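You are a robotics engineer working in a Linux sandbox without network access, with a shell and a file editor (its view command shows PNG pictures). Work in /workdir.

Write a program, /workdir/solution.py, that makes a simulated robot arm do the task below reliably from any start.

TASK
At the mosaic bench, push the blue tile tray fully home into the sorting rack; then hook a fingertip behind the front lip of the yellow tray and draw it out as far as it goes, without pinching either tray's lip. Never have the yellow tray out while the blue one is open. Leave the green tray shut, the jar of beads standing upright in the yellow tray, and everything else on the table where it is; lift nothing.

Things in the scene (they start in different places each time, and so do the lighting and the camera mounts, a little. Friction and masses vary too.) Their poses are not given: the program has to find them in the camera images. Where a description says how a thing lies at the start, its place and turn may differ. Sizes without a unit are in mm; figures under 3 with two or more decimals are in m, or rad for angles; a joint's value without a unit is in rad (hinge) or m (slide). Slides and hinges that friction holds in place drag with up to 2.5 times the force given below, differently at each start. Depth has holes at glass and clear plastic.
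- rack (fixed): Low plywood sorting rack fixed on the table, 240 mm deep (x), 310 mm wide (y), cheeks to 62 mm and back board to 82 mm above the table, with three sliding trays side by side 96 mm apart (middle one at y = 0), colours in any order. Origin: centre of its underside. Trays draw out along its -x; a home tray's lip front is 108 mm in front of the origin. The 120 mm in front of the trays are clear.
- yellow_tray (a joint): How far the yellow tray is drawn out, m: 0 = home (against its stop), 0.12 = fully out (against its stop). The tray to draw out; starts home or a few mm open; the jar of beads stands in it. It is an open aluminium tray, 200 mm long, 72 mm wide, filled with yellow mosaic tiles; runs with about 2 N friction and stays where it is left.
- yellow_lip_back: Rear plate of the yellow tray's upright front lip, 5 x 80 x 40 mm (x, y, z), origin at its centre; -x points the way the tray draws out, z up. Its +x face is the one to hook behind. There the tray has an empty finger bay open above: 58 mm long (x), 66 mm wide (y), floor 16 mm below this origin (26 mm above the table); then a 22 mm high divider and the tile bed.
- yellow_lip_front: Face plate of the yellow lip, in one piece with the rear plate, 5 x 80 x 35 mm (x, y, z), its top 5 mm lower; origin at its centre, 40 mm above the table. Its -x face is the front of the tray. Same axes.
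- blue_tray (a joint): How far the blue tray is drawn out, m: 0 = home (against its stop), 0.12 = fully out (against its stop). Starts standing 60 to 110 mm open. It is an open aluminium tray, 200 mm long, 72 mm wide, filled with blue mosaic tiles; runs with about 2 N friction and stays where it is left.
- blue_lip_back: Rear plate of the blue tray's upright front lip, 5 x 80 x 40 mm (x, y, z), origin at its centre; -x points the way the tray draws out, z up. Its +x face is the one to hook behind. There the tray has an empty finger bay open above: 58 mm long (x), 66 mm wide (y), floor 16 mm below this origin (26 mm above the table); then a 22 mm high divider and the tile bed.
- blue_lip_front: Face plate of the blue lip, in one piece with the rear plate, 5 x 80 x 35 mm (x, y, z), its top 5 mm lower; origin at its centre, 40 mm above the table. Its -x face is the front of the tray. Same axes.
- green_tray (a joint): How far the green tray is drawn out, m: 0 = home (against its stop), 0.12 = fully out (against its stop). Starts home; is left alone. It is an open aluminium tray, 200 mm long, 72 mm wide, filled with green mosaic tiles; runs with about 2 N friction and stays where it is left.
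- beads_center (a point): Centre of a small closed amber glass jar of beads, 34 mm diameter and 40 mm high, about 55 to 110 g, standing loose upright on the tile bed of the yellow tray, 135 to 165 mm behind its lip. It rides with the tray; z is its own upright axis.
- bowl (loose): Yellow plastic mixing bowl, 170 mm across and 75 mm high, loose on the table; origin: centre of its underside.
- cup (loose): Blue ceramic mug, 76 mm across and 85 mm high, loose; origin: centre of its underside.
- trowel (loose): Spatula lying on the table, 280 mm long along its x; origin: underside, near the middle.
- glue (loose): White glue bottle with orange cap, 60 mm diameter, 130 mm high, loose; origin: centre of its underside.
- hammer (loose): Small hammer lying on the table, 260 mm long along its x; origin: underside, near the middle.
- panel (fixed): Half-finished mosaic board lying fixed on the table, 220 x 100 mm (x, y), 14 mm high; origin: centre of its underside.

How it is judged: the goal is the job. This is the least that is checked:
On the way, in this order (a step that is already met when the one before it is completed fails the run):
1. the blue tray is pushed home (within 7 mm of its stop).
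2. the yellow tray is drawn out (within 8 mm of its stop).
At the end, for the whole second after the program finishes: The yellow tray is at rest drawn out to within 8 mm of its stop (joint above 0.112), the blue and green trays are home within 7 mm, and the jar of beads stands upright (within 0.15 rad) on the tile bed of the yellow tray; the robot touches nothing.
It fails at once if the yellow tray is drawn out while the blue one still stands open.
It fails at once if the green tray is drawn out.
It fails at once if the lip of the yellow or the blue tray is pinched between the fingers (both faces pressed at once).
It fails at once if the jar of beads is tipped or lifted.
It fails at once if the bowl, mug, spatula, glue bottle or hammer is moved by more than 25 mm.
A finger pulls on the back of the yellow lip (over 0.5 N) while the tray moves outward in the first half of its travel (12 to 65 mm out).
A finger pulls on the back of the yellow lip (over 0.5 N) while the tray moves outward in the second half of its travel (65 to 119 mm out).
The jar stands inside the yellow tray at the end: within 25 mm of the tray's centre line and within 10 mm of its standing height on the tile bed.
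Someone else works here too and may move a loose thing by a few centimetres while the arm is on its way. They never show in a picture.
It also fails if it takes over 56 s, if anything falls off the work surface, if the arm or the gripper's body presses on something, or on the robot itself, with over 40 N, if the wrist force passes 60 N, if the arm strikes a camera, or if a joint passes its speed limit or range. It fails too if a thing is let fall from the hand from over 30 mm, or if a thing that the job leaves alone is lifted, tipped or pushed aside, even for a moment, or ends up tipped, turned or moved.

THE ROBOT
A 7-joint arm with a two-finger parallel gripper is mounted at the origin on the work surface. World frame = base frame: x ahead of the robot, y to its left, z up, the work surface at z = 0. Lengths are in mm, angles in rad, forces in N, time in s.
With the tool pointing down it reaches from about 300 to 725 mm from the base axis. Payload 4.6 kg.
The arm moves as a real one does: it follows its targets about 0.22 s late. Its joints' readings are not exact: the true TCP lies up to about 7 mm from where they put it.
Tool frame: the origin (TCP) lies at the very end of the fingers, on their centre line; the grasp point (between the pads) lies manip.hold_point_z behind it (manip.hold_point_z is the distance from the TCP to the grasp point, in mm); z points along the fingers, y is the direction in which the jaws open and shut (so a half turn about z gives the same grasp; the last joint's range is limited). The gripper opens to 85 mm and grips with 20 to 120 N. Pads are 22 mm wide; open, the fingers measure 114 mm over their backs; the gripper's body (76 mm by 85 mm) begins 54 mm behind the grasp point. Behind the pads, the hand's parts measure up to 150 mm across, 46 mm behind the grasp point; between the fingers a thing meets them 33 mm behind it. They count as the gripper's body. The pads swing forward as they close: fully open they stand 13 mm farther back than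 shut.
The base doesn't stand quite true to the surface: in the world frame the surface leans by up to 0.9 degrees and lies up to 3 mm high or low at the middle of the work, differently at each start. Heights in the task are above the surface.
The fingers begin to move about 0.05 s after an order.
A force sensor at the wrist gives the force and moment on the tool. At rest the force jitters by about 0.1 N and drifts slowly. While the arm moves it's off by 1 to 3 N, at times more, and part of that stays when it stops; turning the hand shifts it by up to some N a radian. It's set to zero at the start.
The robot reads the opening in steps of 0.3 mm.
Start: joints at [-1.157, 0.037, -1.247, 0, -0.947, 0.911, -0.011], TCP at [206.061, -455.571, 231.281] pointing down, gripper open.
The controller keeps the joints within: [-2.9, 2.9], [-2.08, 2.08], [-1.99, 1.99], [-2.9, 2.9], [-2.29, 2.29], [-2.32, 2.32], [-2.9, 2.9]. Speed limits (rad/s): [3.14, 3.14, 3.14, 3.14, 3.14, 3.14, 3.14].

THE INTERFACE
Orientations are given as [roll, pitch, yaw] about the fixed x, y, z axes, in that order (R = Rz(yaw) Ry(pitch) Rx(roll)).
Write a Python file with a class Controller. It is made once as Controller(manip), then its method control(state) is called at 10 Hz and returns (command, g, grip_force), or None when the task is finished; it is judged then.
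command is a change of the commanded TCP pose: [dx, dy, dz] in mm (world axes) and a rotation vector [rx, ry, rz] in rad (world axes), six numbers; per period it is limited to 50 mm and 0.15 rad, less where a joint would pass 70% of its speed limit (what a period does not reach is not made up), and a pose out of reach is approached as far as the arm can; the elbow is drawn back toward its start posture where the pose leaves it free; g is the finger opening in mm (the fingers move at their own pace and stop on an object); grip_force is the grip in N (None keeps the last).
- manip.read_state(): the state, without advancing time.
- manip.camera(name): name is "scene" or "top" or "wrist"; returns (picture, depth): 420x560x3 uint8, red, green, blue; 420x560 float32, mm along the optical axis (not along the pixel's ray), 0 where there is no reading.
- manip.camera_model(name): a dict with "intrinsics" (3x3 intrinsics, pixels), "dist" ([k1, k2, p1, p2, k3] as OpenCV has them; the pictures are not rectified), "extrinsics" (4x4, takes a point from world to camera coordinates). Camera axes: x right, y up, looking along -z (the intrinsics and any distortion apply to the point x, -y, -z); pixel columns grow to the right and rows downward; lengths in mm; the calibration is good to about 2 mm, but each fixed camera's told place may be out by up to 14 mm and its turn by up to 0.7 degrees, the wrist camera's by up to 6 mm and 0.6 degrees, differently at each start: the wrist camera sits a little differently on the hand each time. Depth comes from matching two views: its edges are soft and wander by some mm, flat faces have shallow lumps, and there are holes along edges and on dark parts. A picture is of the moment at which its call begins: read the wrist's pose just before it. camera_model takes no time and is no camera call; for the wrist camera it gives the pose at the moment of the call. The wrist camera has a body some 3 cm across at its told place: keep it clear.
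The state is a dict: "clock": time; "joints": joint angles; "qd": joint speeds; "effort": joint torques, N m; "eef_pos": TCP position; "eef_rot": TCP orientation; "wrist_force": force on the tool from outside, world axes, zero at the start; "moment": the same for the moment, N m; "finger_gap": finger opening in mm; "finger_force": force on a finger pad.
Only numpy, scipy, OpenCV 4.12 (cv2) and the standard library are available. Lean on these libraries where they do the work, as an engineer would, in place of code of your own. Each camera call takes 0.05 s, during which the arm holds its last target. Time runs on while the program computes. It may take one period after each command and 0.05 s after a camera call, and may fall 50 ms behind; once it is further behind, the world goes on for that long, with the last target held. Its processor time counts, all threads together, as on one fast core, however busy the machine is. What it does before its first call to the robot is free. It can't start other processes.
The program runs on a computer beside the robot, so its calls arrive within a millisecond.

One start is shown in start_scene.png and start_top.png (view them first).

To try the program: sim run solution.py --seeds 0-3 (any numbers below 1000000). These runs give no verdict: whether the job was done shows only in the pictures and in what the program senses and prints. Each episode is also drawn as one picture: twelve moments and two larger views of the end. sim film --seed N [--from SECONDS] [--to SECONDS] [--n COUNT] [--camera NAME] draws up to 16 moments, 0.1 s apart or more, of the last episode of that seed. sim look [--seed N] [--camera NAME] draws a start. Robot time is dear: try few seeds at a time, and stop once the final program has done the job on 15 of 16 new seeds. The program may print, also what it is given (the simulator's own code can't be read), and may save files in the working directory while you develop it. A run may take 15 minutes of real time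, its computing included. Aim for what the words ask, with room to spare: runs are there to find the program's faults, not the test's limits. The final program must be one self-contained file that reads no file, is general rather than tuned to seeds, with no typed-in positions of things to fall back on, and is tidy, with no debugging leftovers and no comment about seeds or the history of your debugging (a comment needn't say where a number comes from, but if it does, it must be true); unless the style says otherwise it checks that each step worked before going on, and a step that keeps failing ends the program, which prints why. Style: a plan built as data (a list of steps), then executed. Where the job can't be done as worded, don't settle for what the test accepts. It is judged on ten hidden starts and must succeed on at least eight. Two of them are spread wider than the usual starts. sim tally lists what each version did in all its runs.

View /workdir/start_scene.png

View /workdir/start_top.png

```bash
cd /workdir; ls -la; sim --help; sim run --help; sim look --help; sim film --help; nproc; python3 -c "import cv2,scipy,numpy;print(cv2.__version__,scipy.__version__,numpy.__version__)"
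```

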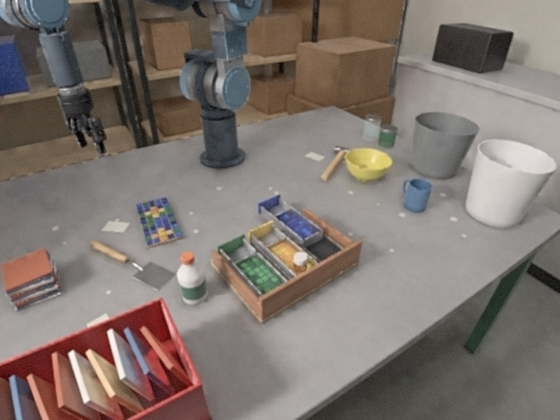

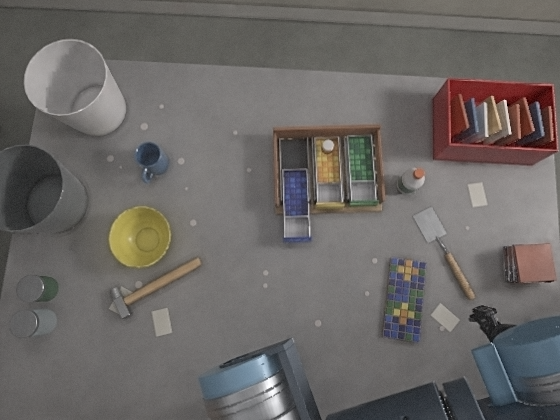

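```text
total 648
drwxr-xr-x  3 agent agent   4096 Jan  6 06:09 .
drwxr-xr-x 23 root  root    4096 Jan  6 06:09 ..
drwxr-xr-x  2 agent agent   4096 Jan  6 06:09 pics
-rw-r--r--  1 agent agent 335550 Jan  1  1970 start_scene.png
-rw-r--r--  1 agent agent 315315 Jan  1  1970 start_top.png
usage: sim [-h] {run,look,film,tally} ...

positional arguments:
  {run,look,film,tally}

options:
  -h, --help            show this help message and exit
usage: sim run [-h] [--seeds SEEDS] [--film] program

positional arguments:
  program

options:
  -h, --help     show this help message and exit
  --seeds SEEDS
  --film
usage: sim look [-h] [--seed SEED] [--camera CAMERA]

options:
  -h, --help       show this help message and exit
  --seed SEED
  --camera CAMERA
usage: sim film [-h] [--seed SEED] [--from START] [--to STOP] [--n N]
                [--camera CAMERA]

options:
  -h, --help       show this help message and exit
  --seed SEED
  --from START
  --to STOP
  --n N
  --camera CAMERA
4
4.12.0 1.16.1 2.3.5
```

```bash
cd /workdir; mkdir -p d; cat > grab.py <<'E'
import numpy as np, pickle, os, time
class Controller:
    def __init__(s,m):
        s.m=m
        print([a for a in dir(m) if not a.startswith('_')], m.hold_point_z)
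    def control(s,st):
        out={'st':st}
        for n in ('scene','top','wrist'):
            out[n]=(s.m.camera_model(n),)+tuple(s.m.camera(n))
        i=len(os.listdir('/workdir/d'))
        pickle.dump(out,open('/workdir/d/s%d_%d.pkl'%(i,os.getpid()),'wb'))
        np.set_printoptions(precision=3,suppress=True)
        print(st)
        for n in ('scene','top','wrist'): print(n,out[n][0], np.linalg.inv(out[n][0]['extrinsics']))
        return None
E
sim run grab.py --seeds 0; ls d pics; for i in 1 2 3; do sim look --seed $i --camera top; done
```

```text
seed 0: ran (1.45 s)
  peaks (forces smoothed over 0.04 s; joint_speed as a share of its limit): {'wrist_N': 0.05, 'joint_speed': 0.0}
  printed:
    ['Unreachable', 'camera', 'camera_model', 'hold_point_z', 'read_state'] 18.700000000000003
    {'clock': 0.0, 'joints': array([-1.157,  0.037, -1.247,  0.   , -0.947,  0.911, -0.011]), 'qd': array([-0.001, -0.001, -0.   ,  0.   ,  0.001,  0.001,  0.   ]), 'effort': array([ -0.227, -55.429,  52.59 ,  -2.441,   5.279,   0.028,   0.024]), 'eef_pos': array([ 206.033, -455.441,  231.137]), 'eef_rot': array([-3.142,  0.   , -1.146]), 'wrist_force': array([0., 0., 0.]), 'moment': array([-0.003, -0.002, -0.005]), 'finger_force': 0.0, 'finger_gap': 85.43999999999998}
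    scene {'intrinsics': array([[346.737,   0.   , 283.553],
           [  0.   , 346.737, 206.724],
           [  0.   ,   0.   ,   1.   ]]), 'dist': array([-0.068,  0.   ,  0.   ,  0.   ,  0.   ]), 'extrinsics': array([[    0.553,     0.833,     0.012,  -258.757],
           [   -0.497,     0.318,     0.808,   186.793],
           [    0.669,    -0.453,     0.589, -1419.269],
           [    0.   ,     0.   ,     0.   ,     1.   ]])} [[   0.553   -0.497    0.669 1185.419]
     [   0.833    0.318   -0.453 -486.179]
     [   0.012    0.808    0.589  688.898]
     [   0.       0.       0.       1.   ]]
    top {'intrinsics': array([[433.107,   0.   , 284.721],
           [  0.   , 433.107, 207.898],
           [  0.   ,   0.   ,   1.   ]]), 'dist': array([-0.018,  0.   ,  0.   ,  0.   ,  0.   ]), 'extrinsics': array([[   -0.013,    -1.   ,    -0.007,   -20.298],
           [    0.982,    -0.014,     0.19 ,  -505.288],
           [   -0.19 ,    -0.005,     0.982, -1149.477],
           [    0.   ,     0.   ,     0.   ,     1.   ]])} [[  -0.013    0.982   -0.19   276.961]
     [  -1.      -0.014   -0.005  -32.894]
     [  -0.007    0.19     0.982 1224.433]
     [   0.       0.       0.       1.   ]]
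    wrist {'intrinsics': array([[414.767,   0.   , 275.889],
           [  0.   , 414.767, 216.464],
           [  0.   ,   0.   ,   1.   ]]), 'dist': array([-0.111,  0.   ,  0.   ,  0.   ,  0.   ]), 'extrinsics': array([[  -0.911,   -0.413,    0.001,   16.649],
           [   0.398,   -0.878,   -0.265, -447.817],
           [   0.11 ,   -0.241,    0.964, -510.191],
           [   0.   ,    0.   ,    0.   ,    1.   ]])} [[  -0.911    0.398    0.11   249.314]
     [  -0.413   -0.878   -0.241 -509.343]
     [   0.001   -0.265    0.964  373.529]
     [   0.       0.       0.       1.   ]]
1 run
d:
s0_872.pkl

pics:
picture: /workdir/pics/look_1.png
picture: /workdir/pics/look_2.png
picture: /workdir/pics/look_3.png
```

```bash
cd /workdir; python3 -c "
import cv2,numpy as np,pickle,glob
ims=[cv2.imread('pics/look_%d.png'%i) for i in (1,2,3)]
print(ims[0].shape)
o=pickle.load(open(glob.glob('d/*')[0],'rb'))
ims.append(cv2.resize(o['wrist'][1][...,::-1],ims[0].shape[1::-1]))
cv2.imwrite('pics/m.png',np.vstack([np.hstack(ims[:2]),np.hstack(ims[2:])]))
im=o['top'][1][100:270,240:420,::-1]; d=o['top'][2][100:270,240:420]
dd=cv2.applyColorMap(np.clip((d-np.median(d)+100)*2,0,255).astype('u1'),cv2.COLORMAP_TURBO)
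cv2.imwrite('pics/z.png',cv2.resize(np.hstack([im,dd]),None,fx=4,fy=4,interpolation=cv2.INTER_NEAREST))
"
```

View /workdir/pics/m.png

View /workdir/pics/z.png

```text
(420, 560, 3)
```

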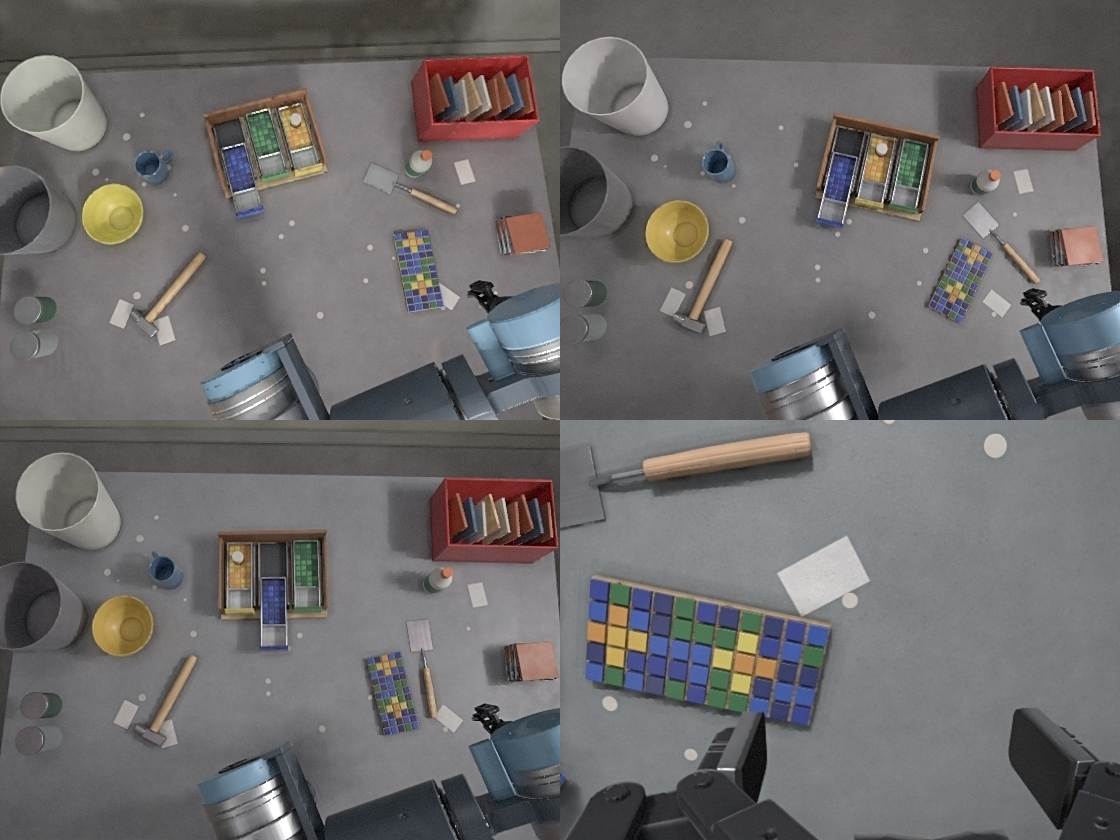

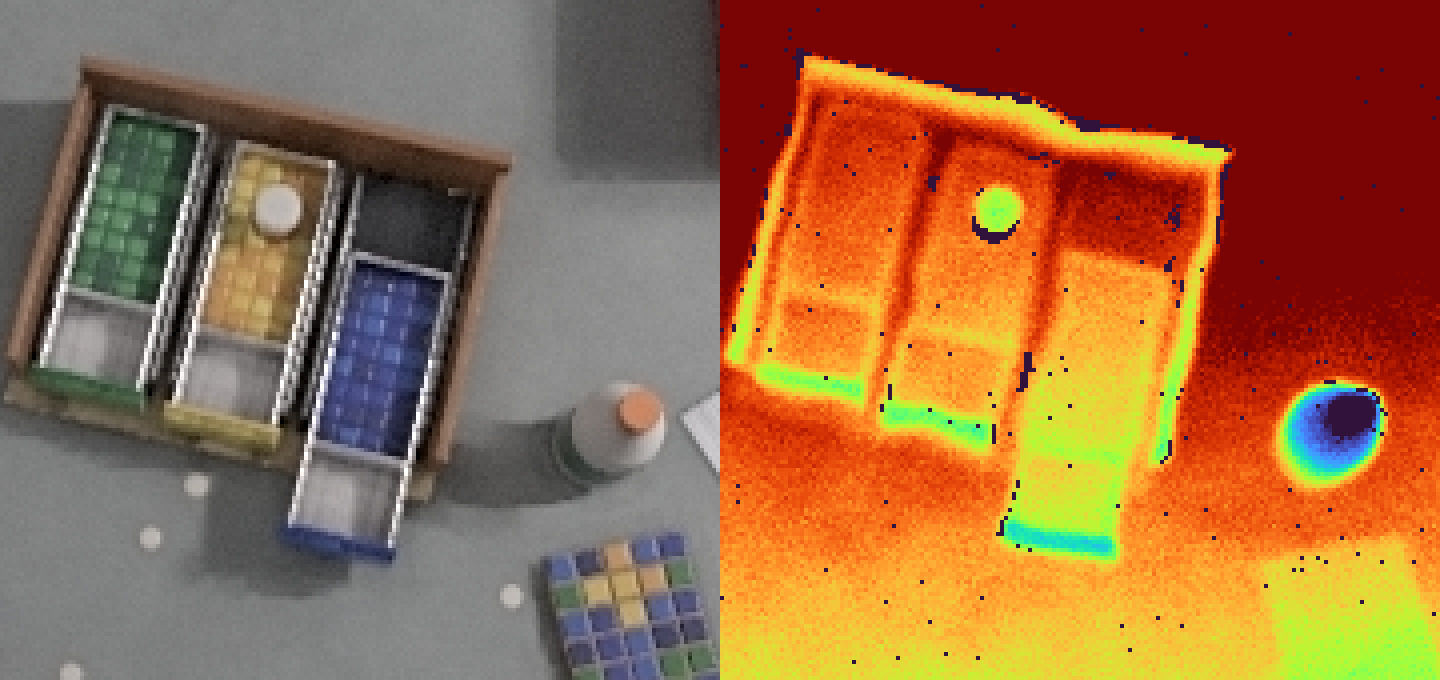

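```bash
cd /workdir; for i in $(seq 4 19); do sim look --seed $i --camera top >/dev/null; done; python3 -c "
import cv2,numpy as np,pickle,glob
ims=[cv2.imread('pics/look_%d.png'%i)[50:330,90:490] for i in range(4,20)]
cv2.imwrite('pics/m.png',np.vstack([np.hstack(ims[i:i+4]) for i in range(0,16,4)]))
o=pickle.load(open(glob.glob('d/*')[0],'rb'))
h=cv2.cvtColor(o['top'][1],cv2.COLOR_RGB2HSV)
for n,(x,y) in dict(g=(130,200),gl=(90,385),y=(270,290),yl=(220,425),b=(385,350),bl=(340,545),w=(300,120),ch=(45,240),t=(100,600)).items(): print(n,h[100+y//4,240+x//4-1:240+x//4+2].tolist())
"
```

View /workdir/pics/m.png

```text
g [[65, 72, 138], [65, 72, 134], [65, 69, 137]]
gl [[58, 66, 93], [57, 72, 82], [59, 70, 84]]
y [[17, 131, 179], [16, 128, 177], [16, 105, 207]]
yl [[23, 105, 146], [23, 113, 138], [23, 108, 147]]
b [[115, 125, 131], [115, 111, 154], [114, 110, 160]]
bl [[114, 100, 120], [115, 130, 90], [115, 138, 83]]
w [[12, 156, 75], [11, 158, 76], [12, 163, 75]]
ch [[11, 83, 132], [11, 82, 146], [11, 93, 123]]
t [[120, 2, 126], [90, 2, 130], [90, 2, 130]]
```

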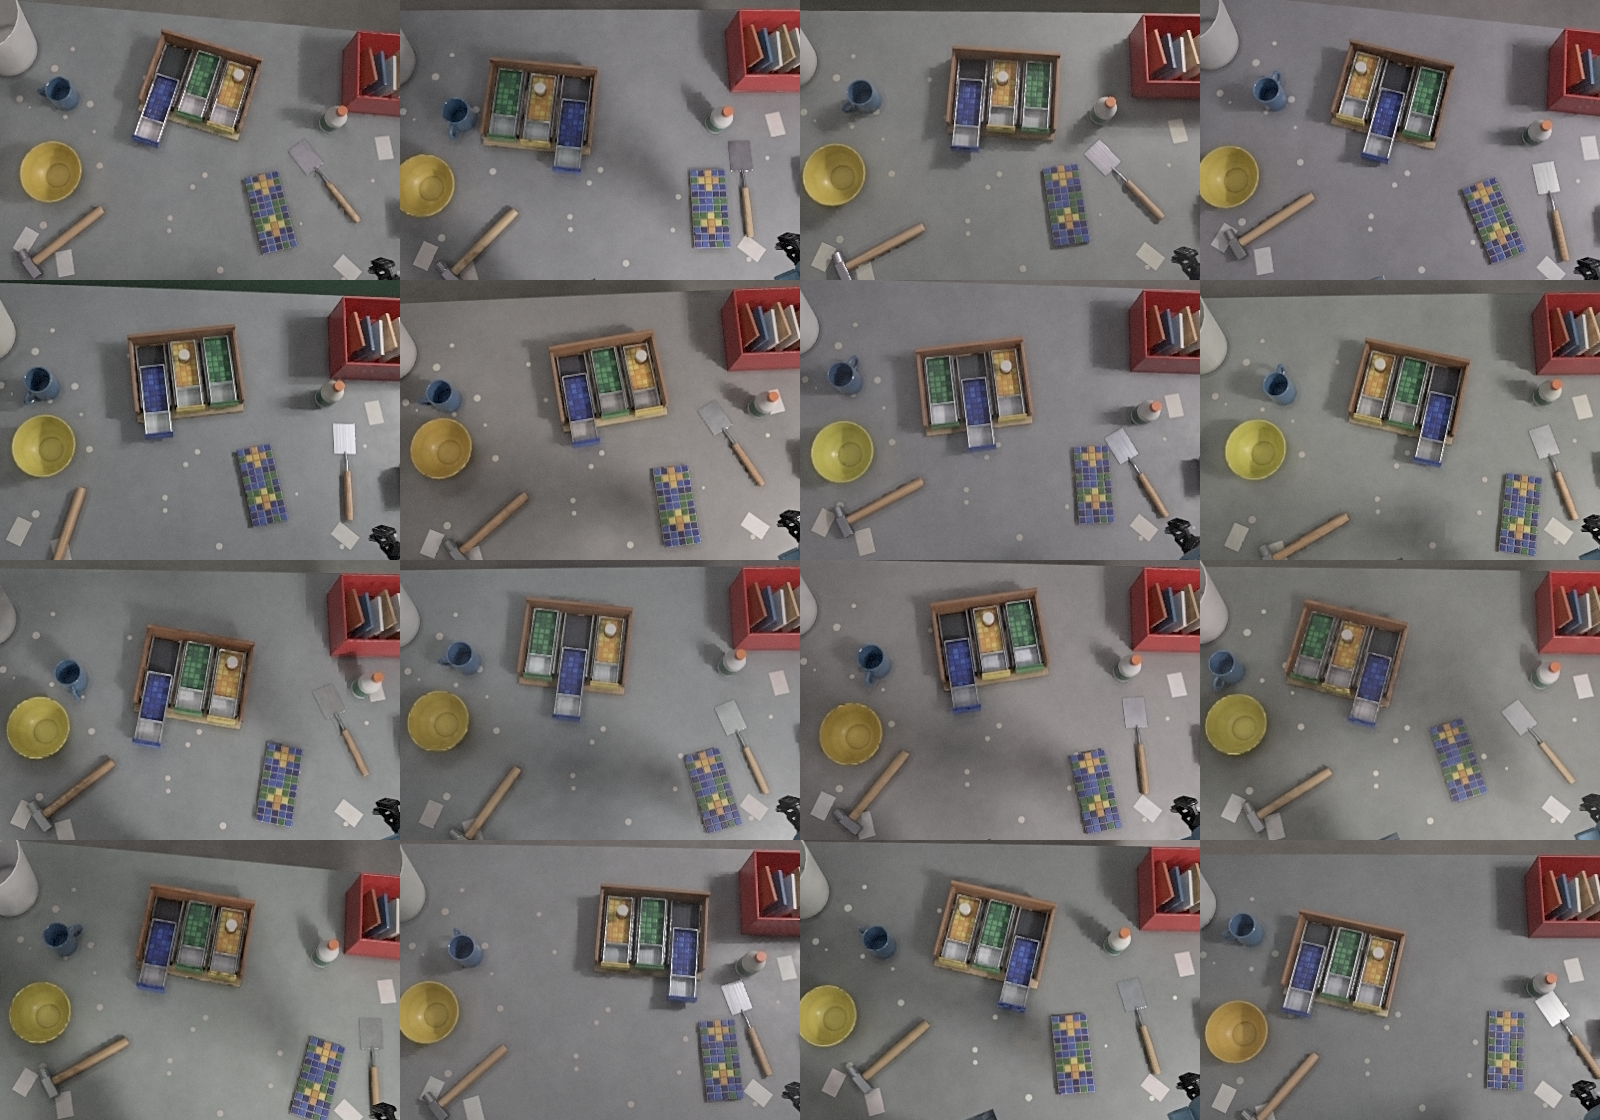

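```bash
cd /workdir; rm d/*; cat > per.py <<'E'
import itertools
import cv2
import numpy as np
from scipy.spatial.transform import Rotation
PITCH=96.
HUES={"yellow":(14,36),"green":(45,88),"blue":(103,130)}
def rot2(a): return np.array([[np.cos(a),-np.sin(a)],[np.sin(a),np.cos(a)]])
class View:
    def __init__(self, model, rgb, depth):
        self.model=model; self.rgb=rgb
        rows,cols=depth.shape
        pix=np.stack(np.meshgrid(np.arange(cols),np.arange(rows)),-1).astype(np.float32)
        xy=cv2.undistortPoints(pix.reshape(-1,1,2),model["intrinsics"],model["dist"]).reshape(rows,cols,2)
        pose=np.linalg.inv(model["extrinsics"])
        self.eye=pose[:3,3]
        self.rays=np.dstack([xy[...,0],-xy[...,1],-np.ones_like(depth)])@pose[:3,:3].T
        self.points=self.eye+self.rays*depth[...,None]
        self.valid=depth>0
        p=self.points[::4,::4][self.valid[::4,::4]]
        p=p[np.abs(p[:,2])<40]
        A=np.c_[p[:,:2],np.ones(len(p))]
        plane=np.array([0,0,np.median(p[:,2])])
        for band in (20,10,6,4,4):
            k=np.abs(p[:,2]-A@plane)<band
            plane=np.linalg.lstsq(A[k],p[k,2],rcond=None)[0]
        self.plane=plane
        self.height=self.points[...,2]-self.points[...,:2]@plane[:2]-plane[2]
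        table=np.median(rgb[self.valid&(np.abs(self.height)<4)][::7],axis=0)
        self.bal=np.clip(rgb*(table.mean()/table),0,255).astype(np.uint8)
        hsv=cv2.cvtColor(self.bal,cv2.COLOR_RGB2HSV)
        self.colour={n:cv2.inRange(hsv,(lo,50,25),(hi,255,255))>0 for n,(lo,hi) in HUES.items()}
def coarse(v):
    cell=4.; n=260; centre=np.array([550.,0])
    pts={c:v.points[m&v.valid&(v.height>22)&(v.height<70)][:,:2]-centre for c,m in v.colour.items()}
    best=(-1,)
    for yaw in np.radians(np.arange(-60,61,2.5)):
        fill={}
        for c,p in pts.items():
            ij=np.round(p@rot2(yaw)/cell).astype(int)+n//2
            ij=ij[((ij>=0)&(ij<n)).all(1)]
            g=np.zeros((n,n),np.float32); g[ij[:,0],ij[:,1]]=1
            fill[c]=cv2.blur(g,(15,33))
        blue=np.roll(cv2.dilate(fill["blue"],np.ones((17,1),np.uint8)),21,0)
        for order in itertools.permutations((-1,0,1)):
            s=[np.roll(f,-k*24,1) for f,k in zip((fill["green"],fill["yellow"],blue),order)]
            s=s[0]*s[1]*s[2]
            i=np.unravel_index(s.argmax(),s.shape)
            if s[i]>best[0]: best=(s[i],yaw,order,centre+rot2(yaw)@((np.array(i)-n//2)*cell-[30,0]))
    return best
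E
cat per.py > grab.py; cat >> grab.py <<'E'
import pickle,os,time
class Controller:
    def __init__(s,m):
        s.m=m; s.g=s.run()
    def control(s,st):
        s.st=st
        return next(s.g,None)
    def shot(s,n): return (s.m.camera_model(n),)+tuple(s.m.camera(n))
    def go(s,p,yaw,T):
        p0,y0=s.p.copy(),s.yaw
        n=int(T*10)
        for i in range(1,n+1):
            u=(1-np.cos(np.pi*i/n))/2
            q=p0+(p-p0)*u; y=y0+(yaw-y0)*u
            d=np.r_[q-s.p,0,0,y-s.yaw]; s.p=q; s.yaw=y
            yield d,0,20
        for i in range(6): yield np.zeros(6),0,20
        print(p,yaw,s.st['eef_pos'],s.st['eef_rot'],s.st['joints'].round(2),s.st['wrist_force'],s.st['finger_gap'])
    def run(s):
        s.p=s.st['eef_pos'].copy(); s.yaw=s.st['eef_rot'][2]
        o={'top':s.shot('top'),'scene':s.shot('scene')}
        t=time.process_time();b=coarse(View(*o['top'])); print(b,time.process_time()-t)
        _,yaw,order,c=b
        yield from s.go(np.r_[c+rot2(yaw)@[-130,0],240],yaw,3)
        o['w1']=s.shot('wrist'); o['s1']=s.st
        yield from s.go(np.r_[c+rot2(yaw)@[-140,0],170],yaw,1)
        o['w2']=s.shot('wrist'); o['s2']=s.st; o['b']=b
        pickle.dump(o,open('/workdir/d/%d.pkl'%(abs(c[0]*1000)),'wb'))
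E
sim run grab.py --seeds 0-3; python3 -c "
import cv2,numpy as np,pickle,glob
from per import *
rows=[]
for f in sorted(glob.glob('d/*'))[:2]:
  o=pickle.load(open(f,'rb'))
  for k in ('w1','w2'):
    v=View(*o[k]); print(v.plane)
    h=cv2.applyColorMap(np.clip(v.height*3+10,0,255).astype('u1'),cv2.COLORMAP_TURBO);h[~v.valid]=0
    m=np.zeros_like(h)
    for c,b in dict(yellow=(0,255,255),green=(0,255,0),blue=(255,0,0)).items(): m[v.colour[c]]=b
    rows.append(np.hstack([v.rgb[...,::-1],h,m]))
cv2.imwrite('pics/m.png',np.vstack(rows))"
```

View /workdir/pics/m.png

```text
seed 0: ran (6.81 s, 0.11 s of it while the program computed)
  peaks (forces smoothed over 0.04 s; joint_speed as a share of its limit): {'wrist_N': 0.31, 'joint_speed': 0.19}
  printed:
    (np.float32(0.7959925), np.float64(-0.2617993877991494), (1, 0, -1), array([617.54047835, -80.21398746])) 0.47373604400000024
    [491.97012094 -46.56751159 240.        ] -0.2617993877991494 [491.94567563 -46.75780276 240.1539487 ] [-3.14153760e+00  2.84484564e-05 -2.61961428e-01] [-0.11  0.02 -1.24  0.   -0.96  0.92  0.16] [-4.07743702 -1.03836336 -0.48462137] 0.0
    [482.31086267 -43.97932114 170.        ] -0.2617993877991494 [482.36584093 -44.08065403 170.23979105] [-3.14151938e+00 -4.32276672e-05 -2.61788366e-01] [-0.1  -0.01 -1.42  0.   -0.96  0.78  0.16] [-3.92733088 -1.2155879   0.08701898] 0.0
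seed 1: ran (6.8 s, 0.1 s of it while the program computed)
  peaks (forces smoothed over 0.04 s; joint_speed as a share of its limit): {'wrist_N': 0.33, 'joint_speed': 0.22}
  printed:
    (np.float32(0.7773284), np.float64(0.2181661564992912), (0, -1, 1), array([689.94194167,  43.31573572])) 0.9283260670000004
    [563.02346075  15.17858591 240.        ] 0.2181661564992912 [563.02024336  14.89184549 240.29205619] [-3.14153628e+00 -9.24388088e-06  2.17912156e-01] [ 0.02  0.24 -1.04  0.   -0.84  1.02 -0.2 ] [ 1.12659307  3.79509551 -0.13121691] 0.0
    [553.26050068  13.01418977 170.        ] 0.2181661564992912 [553.37456965  12.8520149  170.37699311] [-3.14156341e+00 -1.37438763e-04  2.18152618e-01] [ 0.01  0.2  -1.22  0.   -0.85  0.87 -0.21] [0.90500333 3.7763038  0.079529  ] 0.0
seed 2: ran (6.82 s, 0.12 s of it while the program computed)
  peaks (forces smoothed over 0.04 s; joint_speed as a share of its limit): {'wrist_N': 0.28, 'joint_speed': 0.18}
  printed:
    (np.float32(0.79543203), np.float64(-0.2181661564992912), (-1, 0, 1), array([ 637.4801163 , -113.62759019])) 1.2322211379999999
    [510.56163538 -85.49044038 240.        ] -0.2181661564992912 [510.56286691 -85.74802046 240.28005361] [-3.14152921e+00  2.69016609e-06 -2.18355901e-01] [-0.18  0.09 -1.18  0.   -0.92  0.95  0.04] [0.03051692 0.72399389 0.21415614] 0.0
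    [500.7986753  -83.32604424 170.        ] -0.2181661564992912 [500.85838715 -83.50235582 170.36102551] [-3.14153055e+00 -1.68174516e-05 -2.18161302e-01] [-0.18  0.06 -1.36  0.   -0.92  0.81  0.04] [0.1544995  0.88181249 0.19463455] 0.0
seed 3: ran (6.87 s, 0.17 s of it while the program computed)
  peaks (forces smoothed over 0.04 s; joint_speed as a share of its limit): {'wrist_N': 0.32, 'joint_speed': 0.22}
  printed:
    (np.float32(0.8326393), np.float64(0.04363323129985824), (-1, 1, 0), array([638.6929971 ,  31.89909507])) 1.0463277039999999
    [508.81672829  26.22857471 240.        ] 0.04363323129985824 [508.80547444  25.95691951 240.27634   ] [-3.14153289e+00  2.46074827e-05  4.33980076e-02] [ 0.04  0.07 -1.2   0.   -0.93  0.94 -0.  ] [-1.16364271 -0.07506408 -0.23088346] 0.0
    [498.82624607  25.79238084 170.        ] 0.04363323129985824 [498.88929128  25.66079221 170.36182632] [-3.14152920e+00 -4.34678324e-05  4.36779725e-02] [ 0.04  0.03 -1.38  0.   -0.93  0.8  -0.  ] [-0.77985516  0.06890599 -0.1340136 ] 0.0
seed 0 drawn, picture: /workdir/pics/film_5_0.png
seed 1 drawn, picture: /workdir/pics/film_5_1.png
seed 2 drawn, picture: /workdir/pics/film_5_2.png
seed 3 drawn, picture: /workdir/pics/film_5_3.png
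4 run
[0.0116523  0.01258413 2.8877072 ]
[0.01171635 0.01253432 2.70167687]
[ 1.35336982e-02  2.30073377e-04 -7.20701716e+00]
[ 1.34776661e-02  1.72201271e-04 -6.81153699e+00]
```

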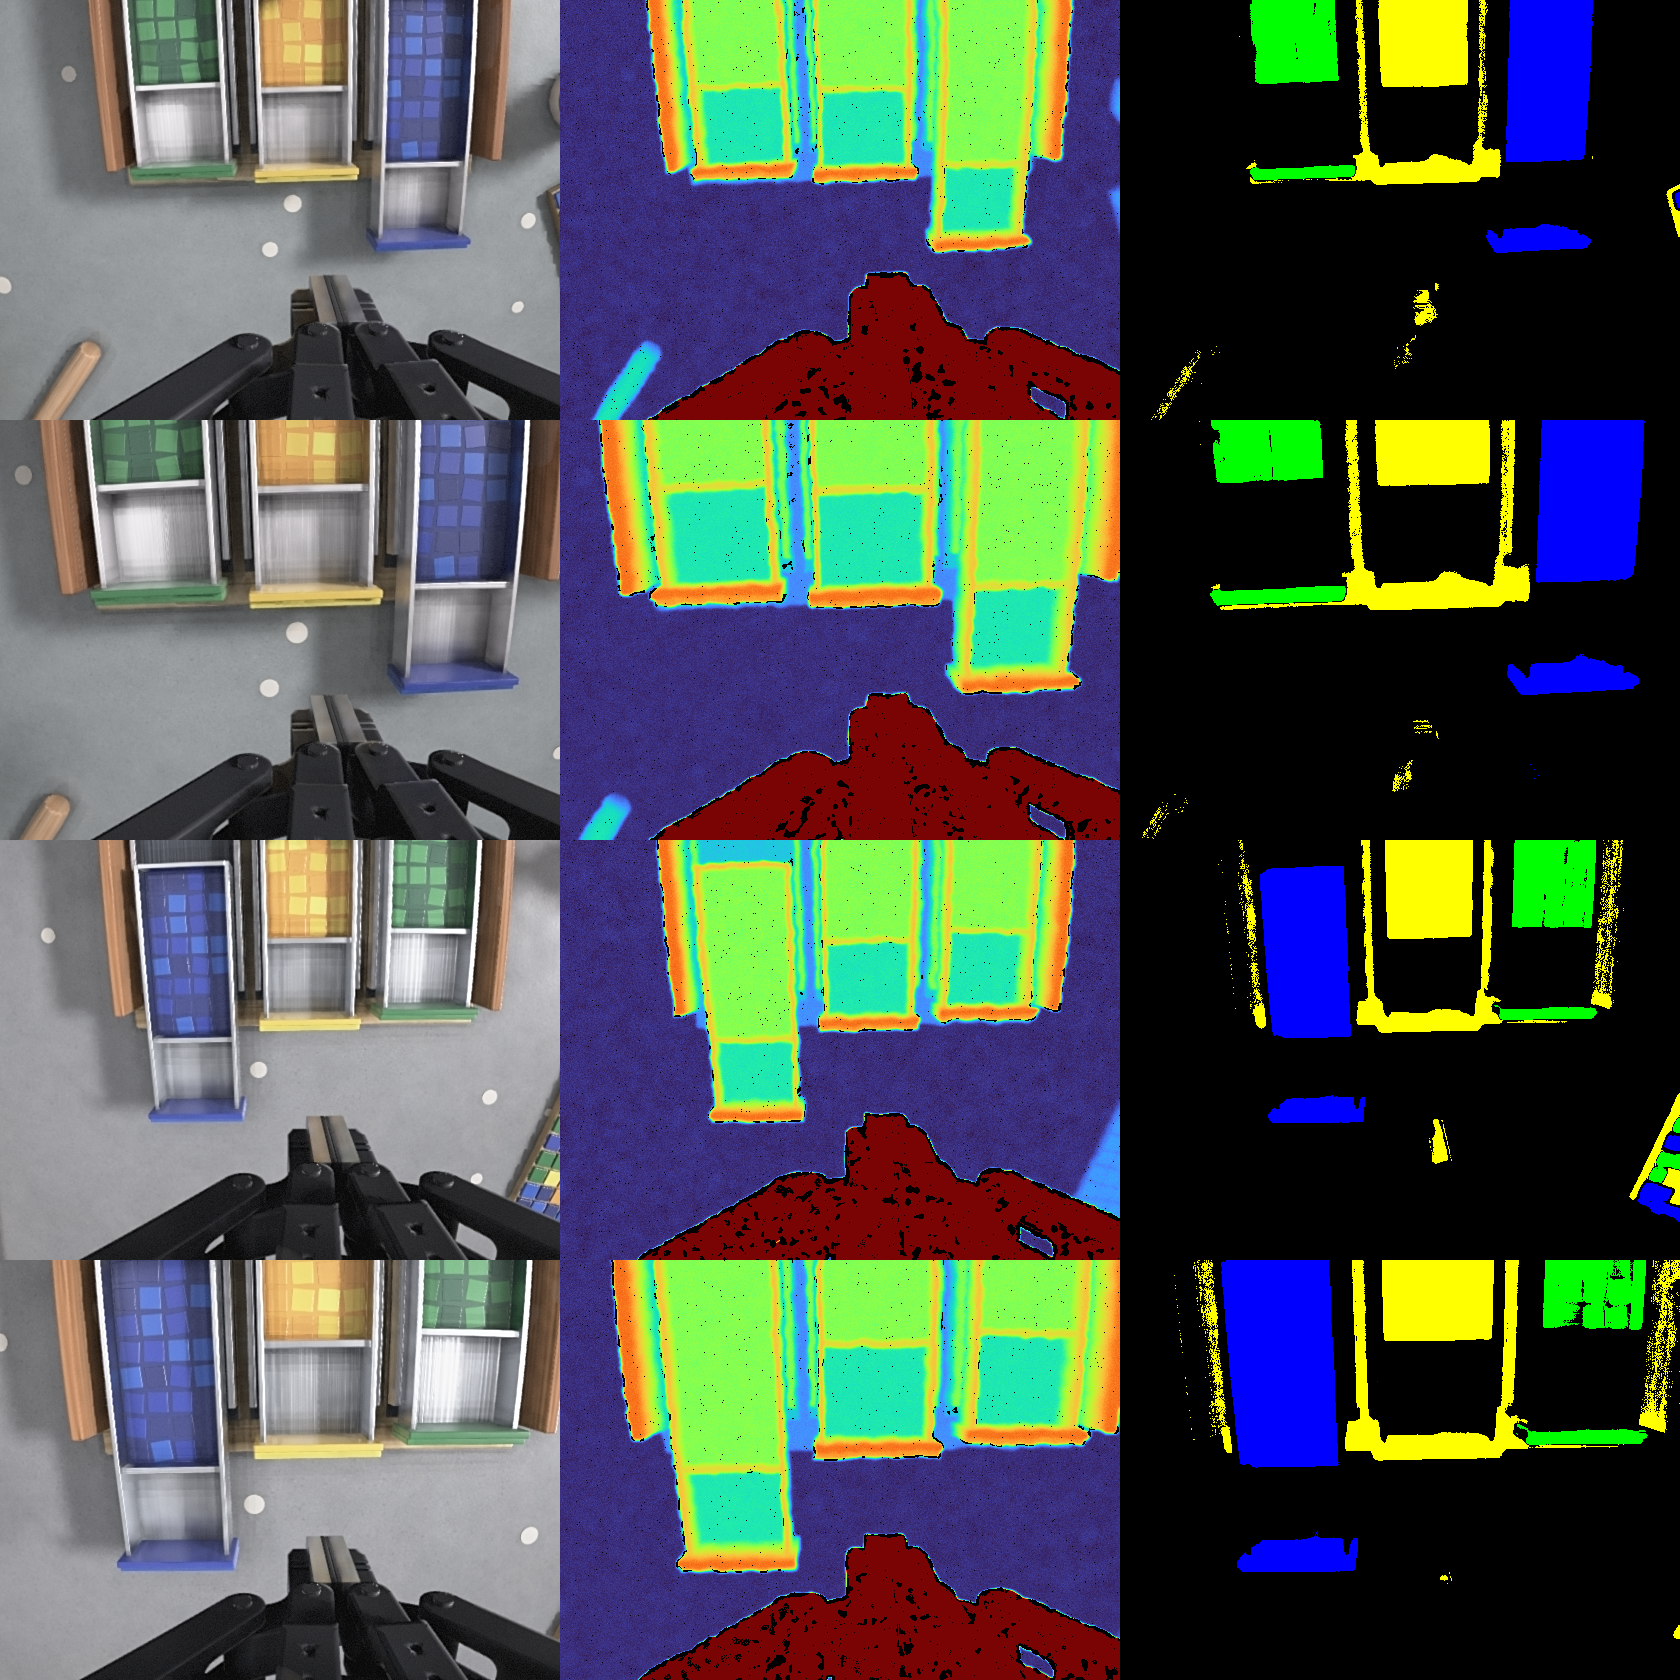

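```bash
cd /workdir; cat > t.py <<'E'
import cv2,numpy as np,pickle,glob
from per import *
import matplotlib; matplotlib.use('Agg'); import matplotlib.pyplot as plt
np.set_printoptions(precision=2,suppress=True)
fig,ax=plt.subplots(3,4,figsize=(18,13))
for j,f in enumerate(sorted(glob.glob('d/*'))):
  o=pickle.load(open(f,'rb')); _,yaw,order,c=o['b']; print(f,order,np.degrees(yaw))
  for k,s in (('w1','s1'),('w2','s2')):
    v=View(*o[k]); st=o[s]
    m=(v.valid&(v.height>53)&(v.height<70)).astype('u1')
    n,lab,stats,_=cv2.connectedComponentsWithStats(m)
    for i in range(1,n):
      if stats[i,4]<150: continue
      p=((v.points[lab==i][:,:2]-c)@rot2(yaw)).astype('f4')
      r=cv2.minAreaRect(p)
      print(k,np.array(r[0]),np.median(p,0),np.array(r[1]),round(r[2],1),np.percentile(v.height[lab==i],[50,90]),{a:round(b[lab==i].mean(),2) for a,b in v.colour.items()})
    R=Rotation.from_euler('xyz',st['eef_rot']).as_matrix()
    q=(v.points[v.valid]-st['eef_pos'])@R
    q=q[(q[:,2]<25)&(q[:,2]>-70)]
    t=q[(q[:,2]>-25)&(q[:,2]<-8)&(abs(q[:,1])<25)]
    print('  tip',np.percentile(t[:,0],[50,80]),np.percentile(t[:,1],[2,50,98]),np.percentile(q[:,2],[99,99.8]), v.plane@np.r_[c,1])
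    if k=='w1':
      ax[0,j].scatter(q[:,1],-q[:,2],s=1,c=q[:,0]); ax[1,j].scatter(q[:,0],-q[:,2],s=1,c=abs(q[:,1]))
      ax[2,j].imshow(v.rgb[250:360,270:390])
for a in ax[:2].flat: a.set_aspect(1); a.grid()
plt.tight_layout();plt.savefig('pics/m.png',dpi=90)
E
python3 t.py
```

View /workdir/pics/m.png

```text
Traceback (most recent call last):
  File "/workdir/t.py", line 3, in <module>
    import matplotlib; matplotlib.use('Agg'); import matplotlib.pyplot as plt
    ^^^^^^^^^^^^^^^^^
ModuleNotFoundError: No module named 'matplotlib'
```

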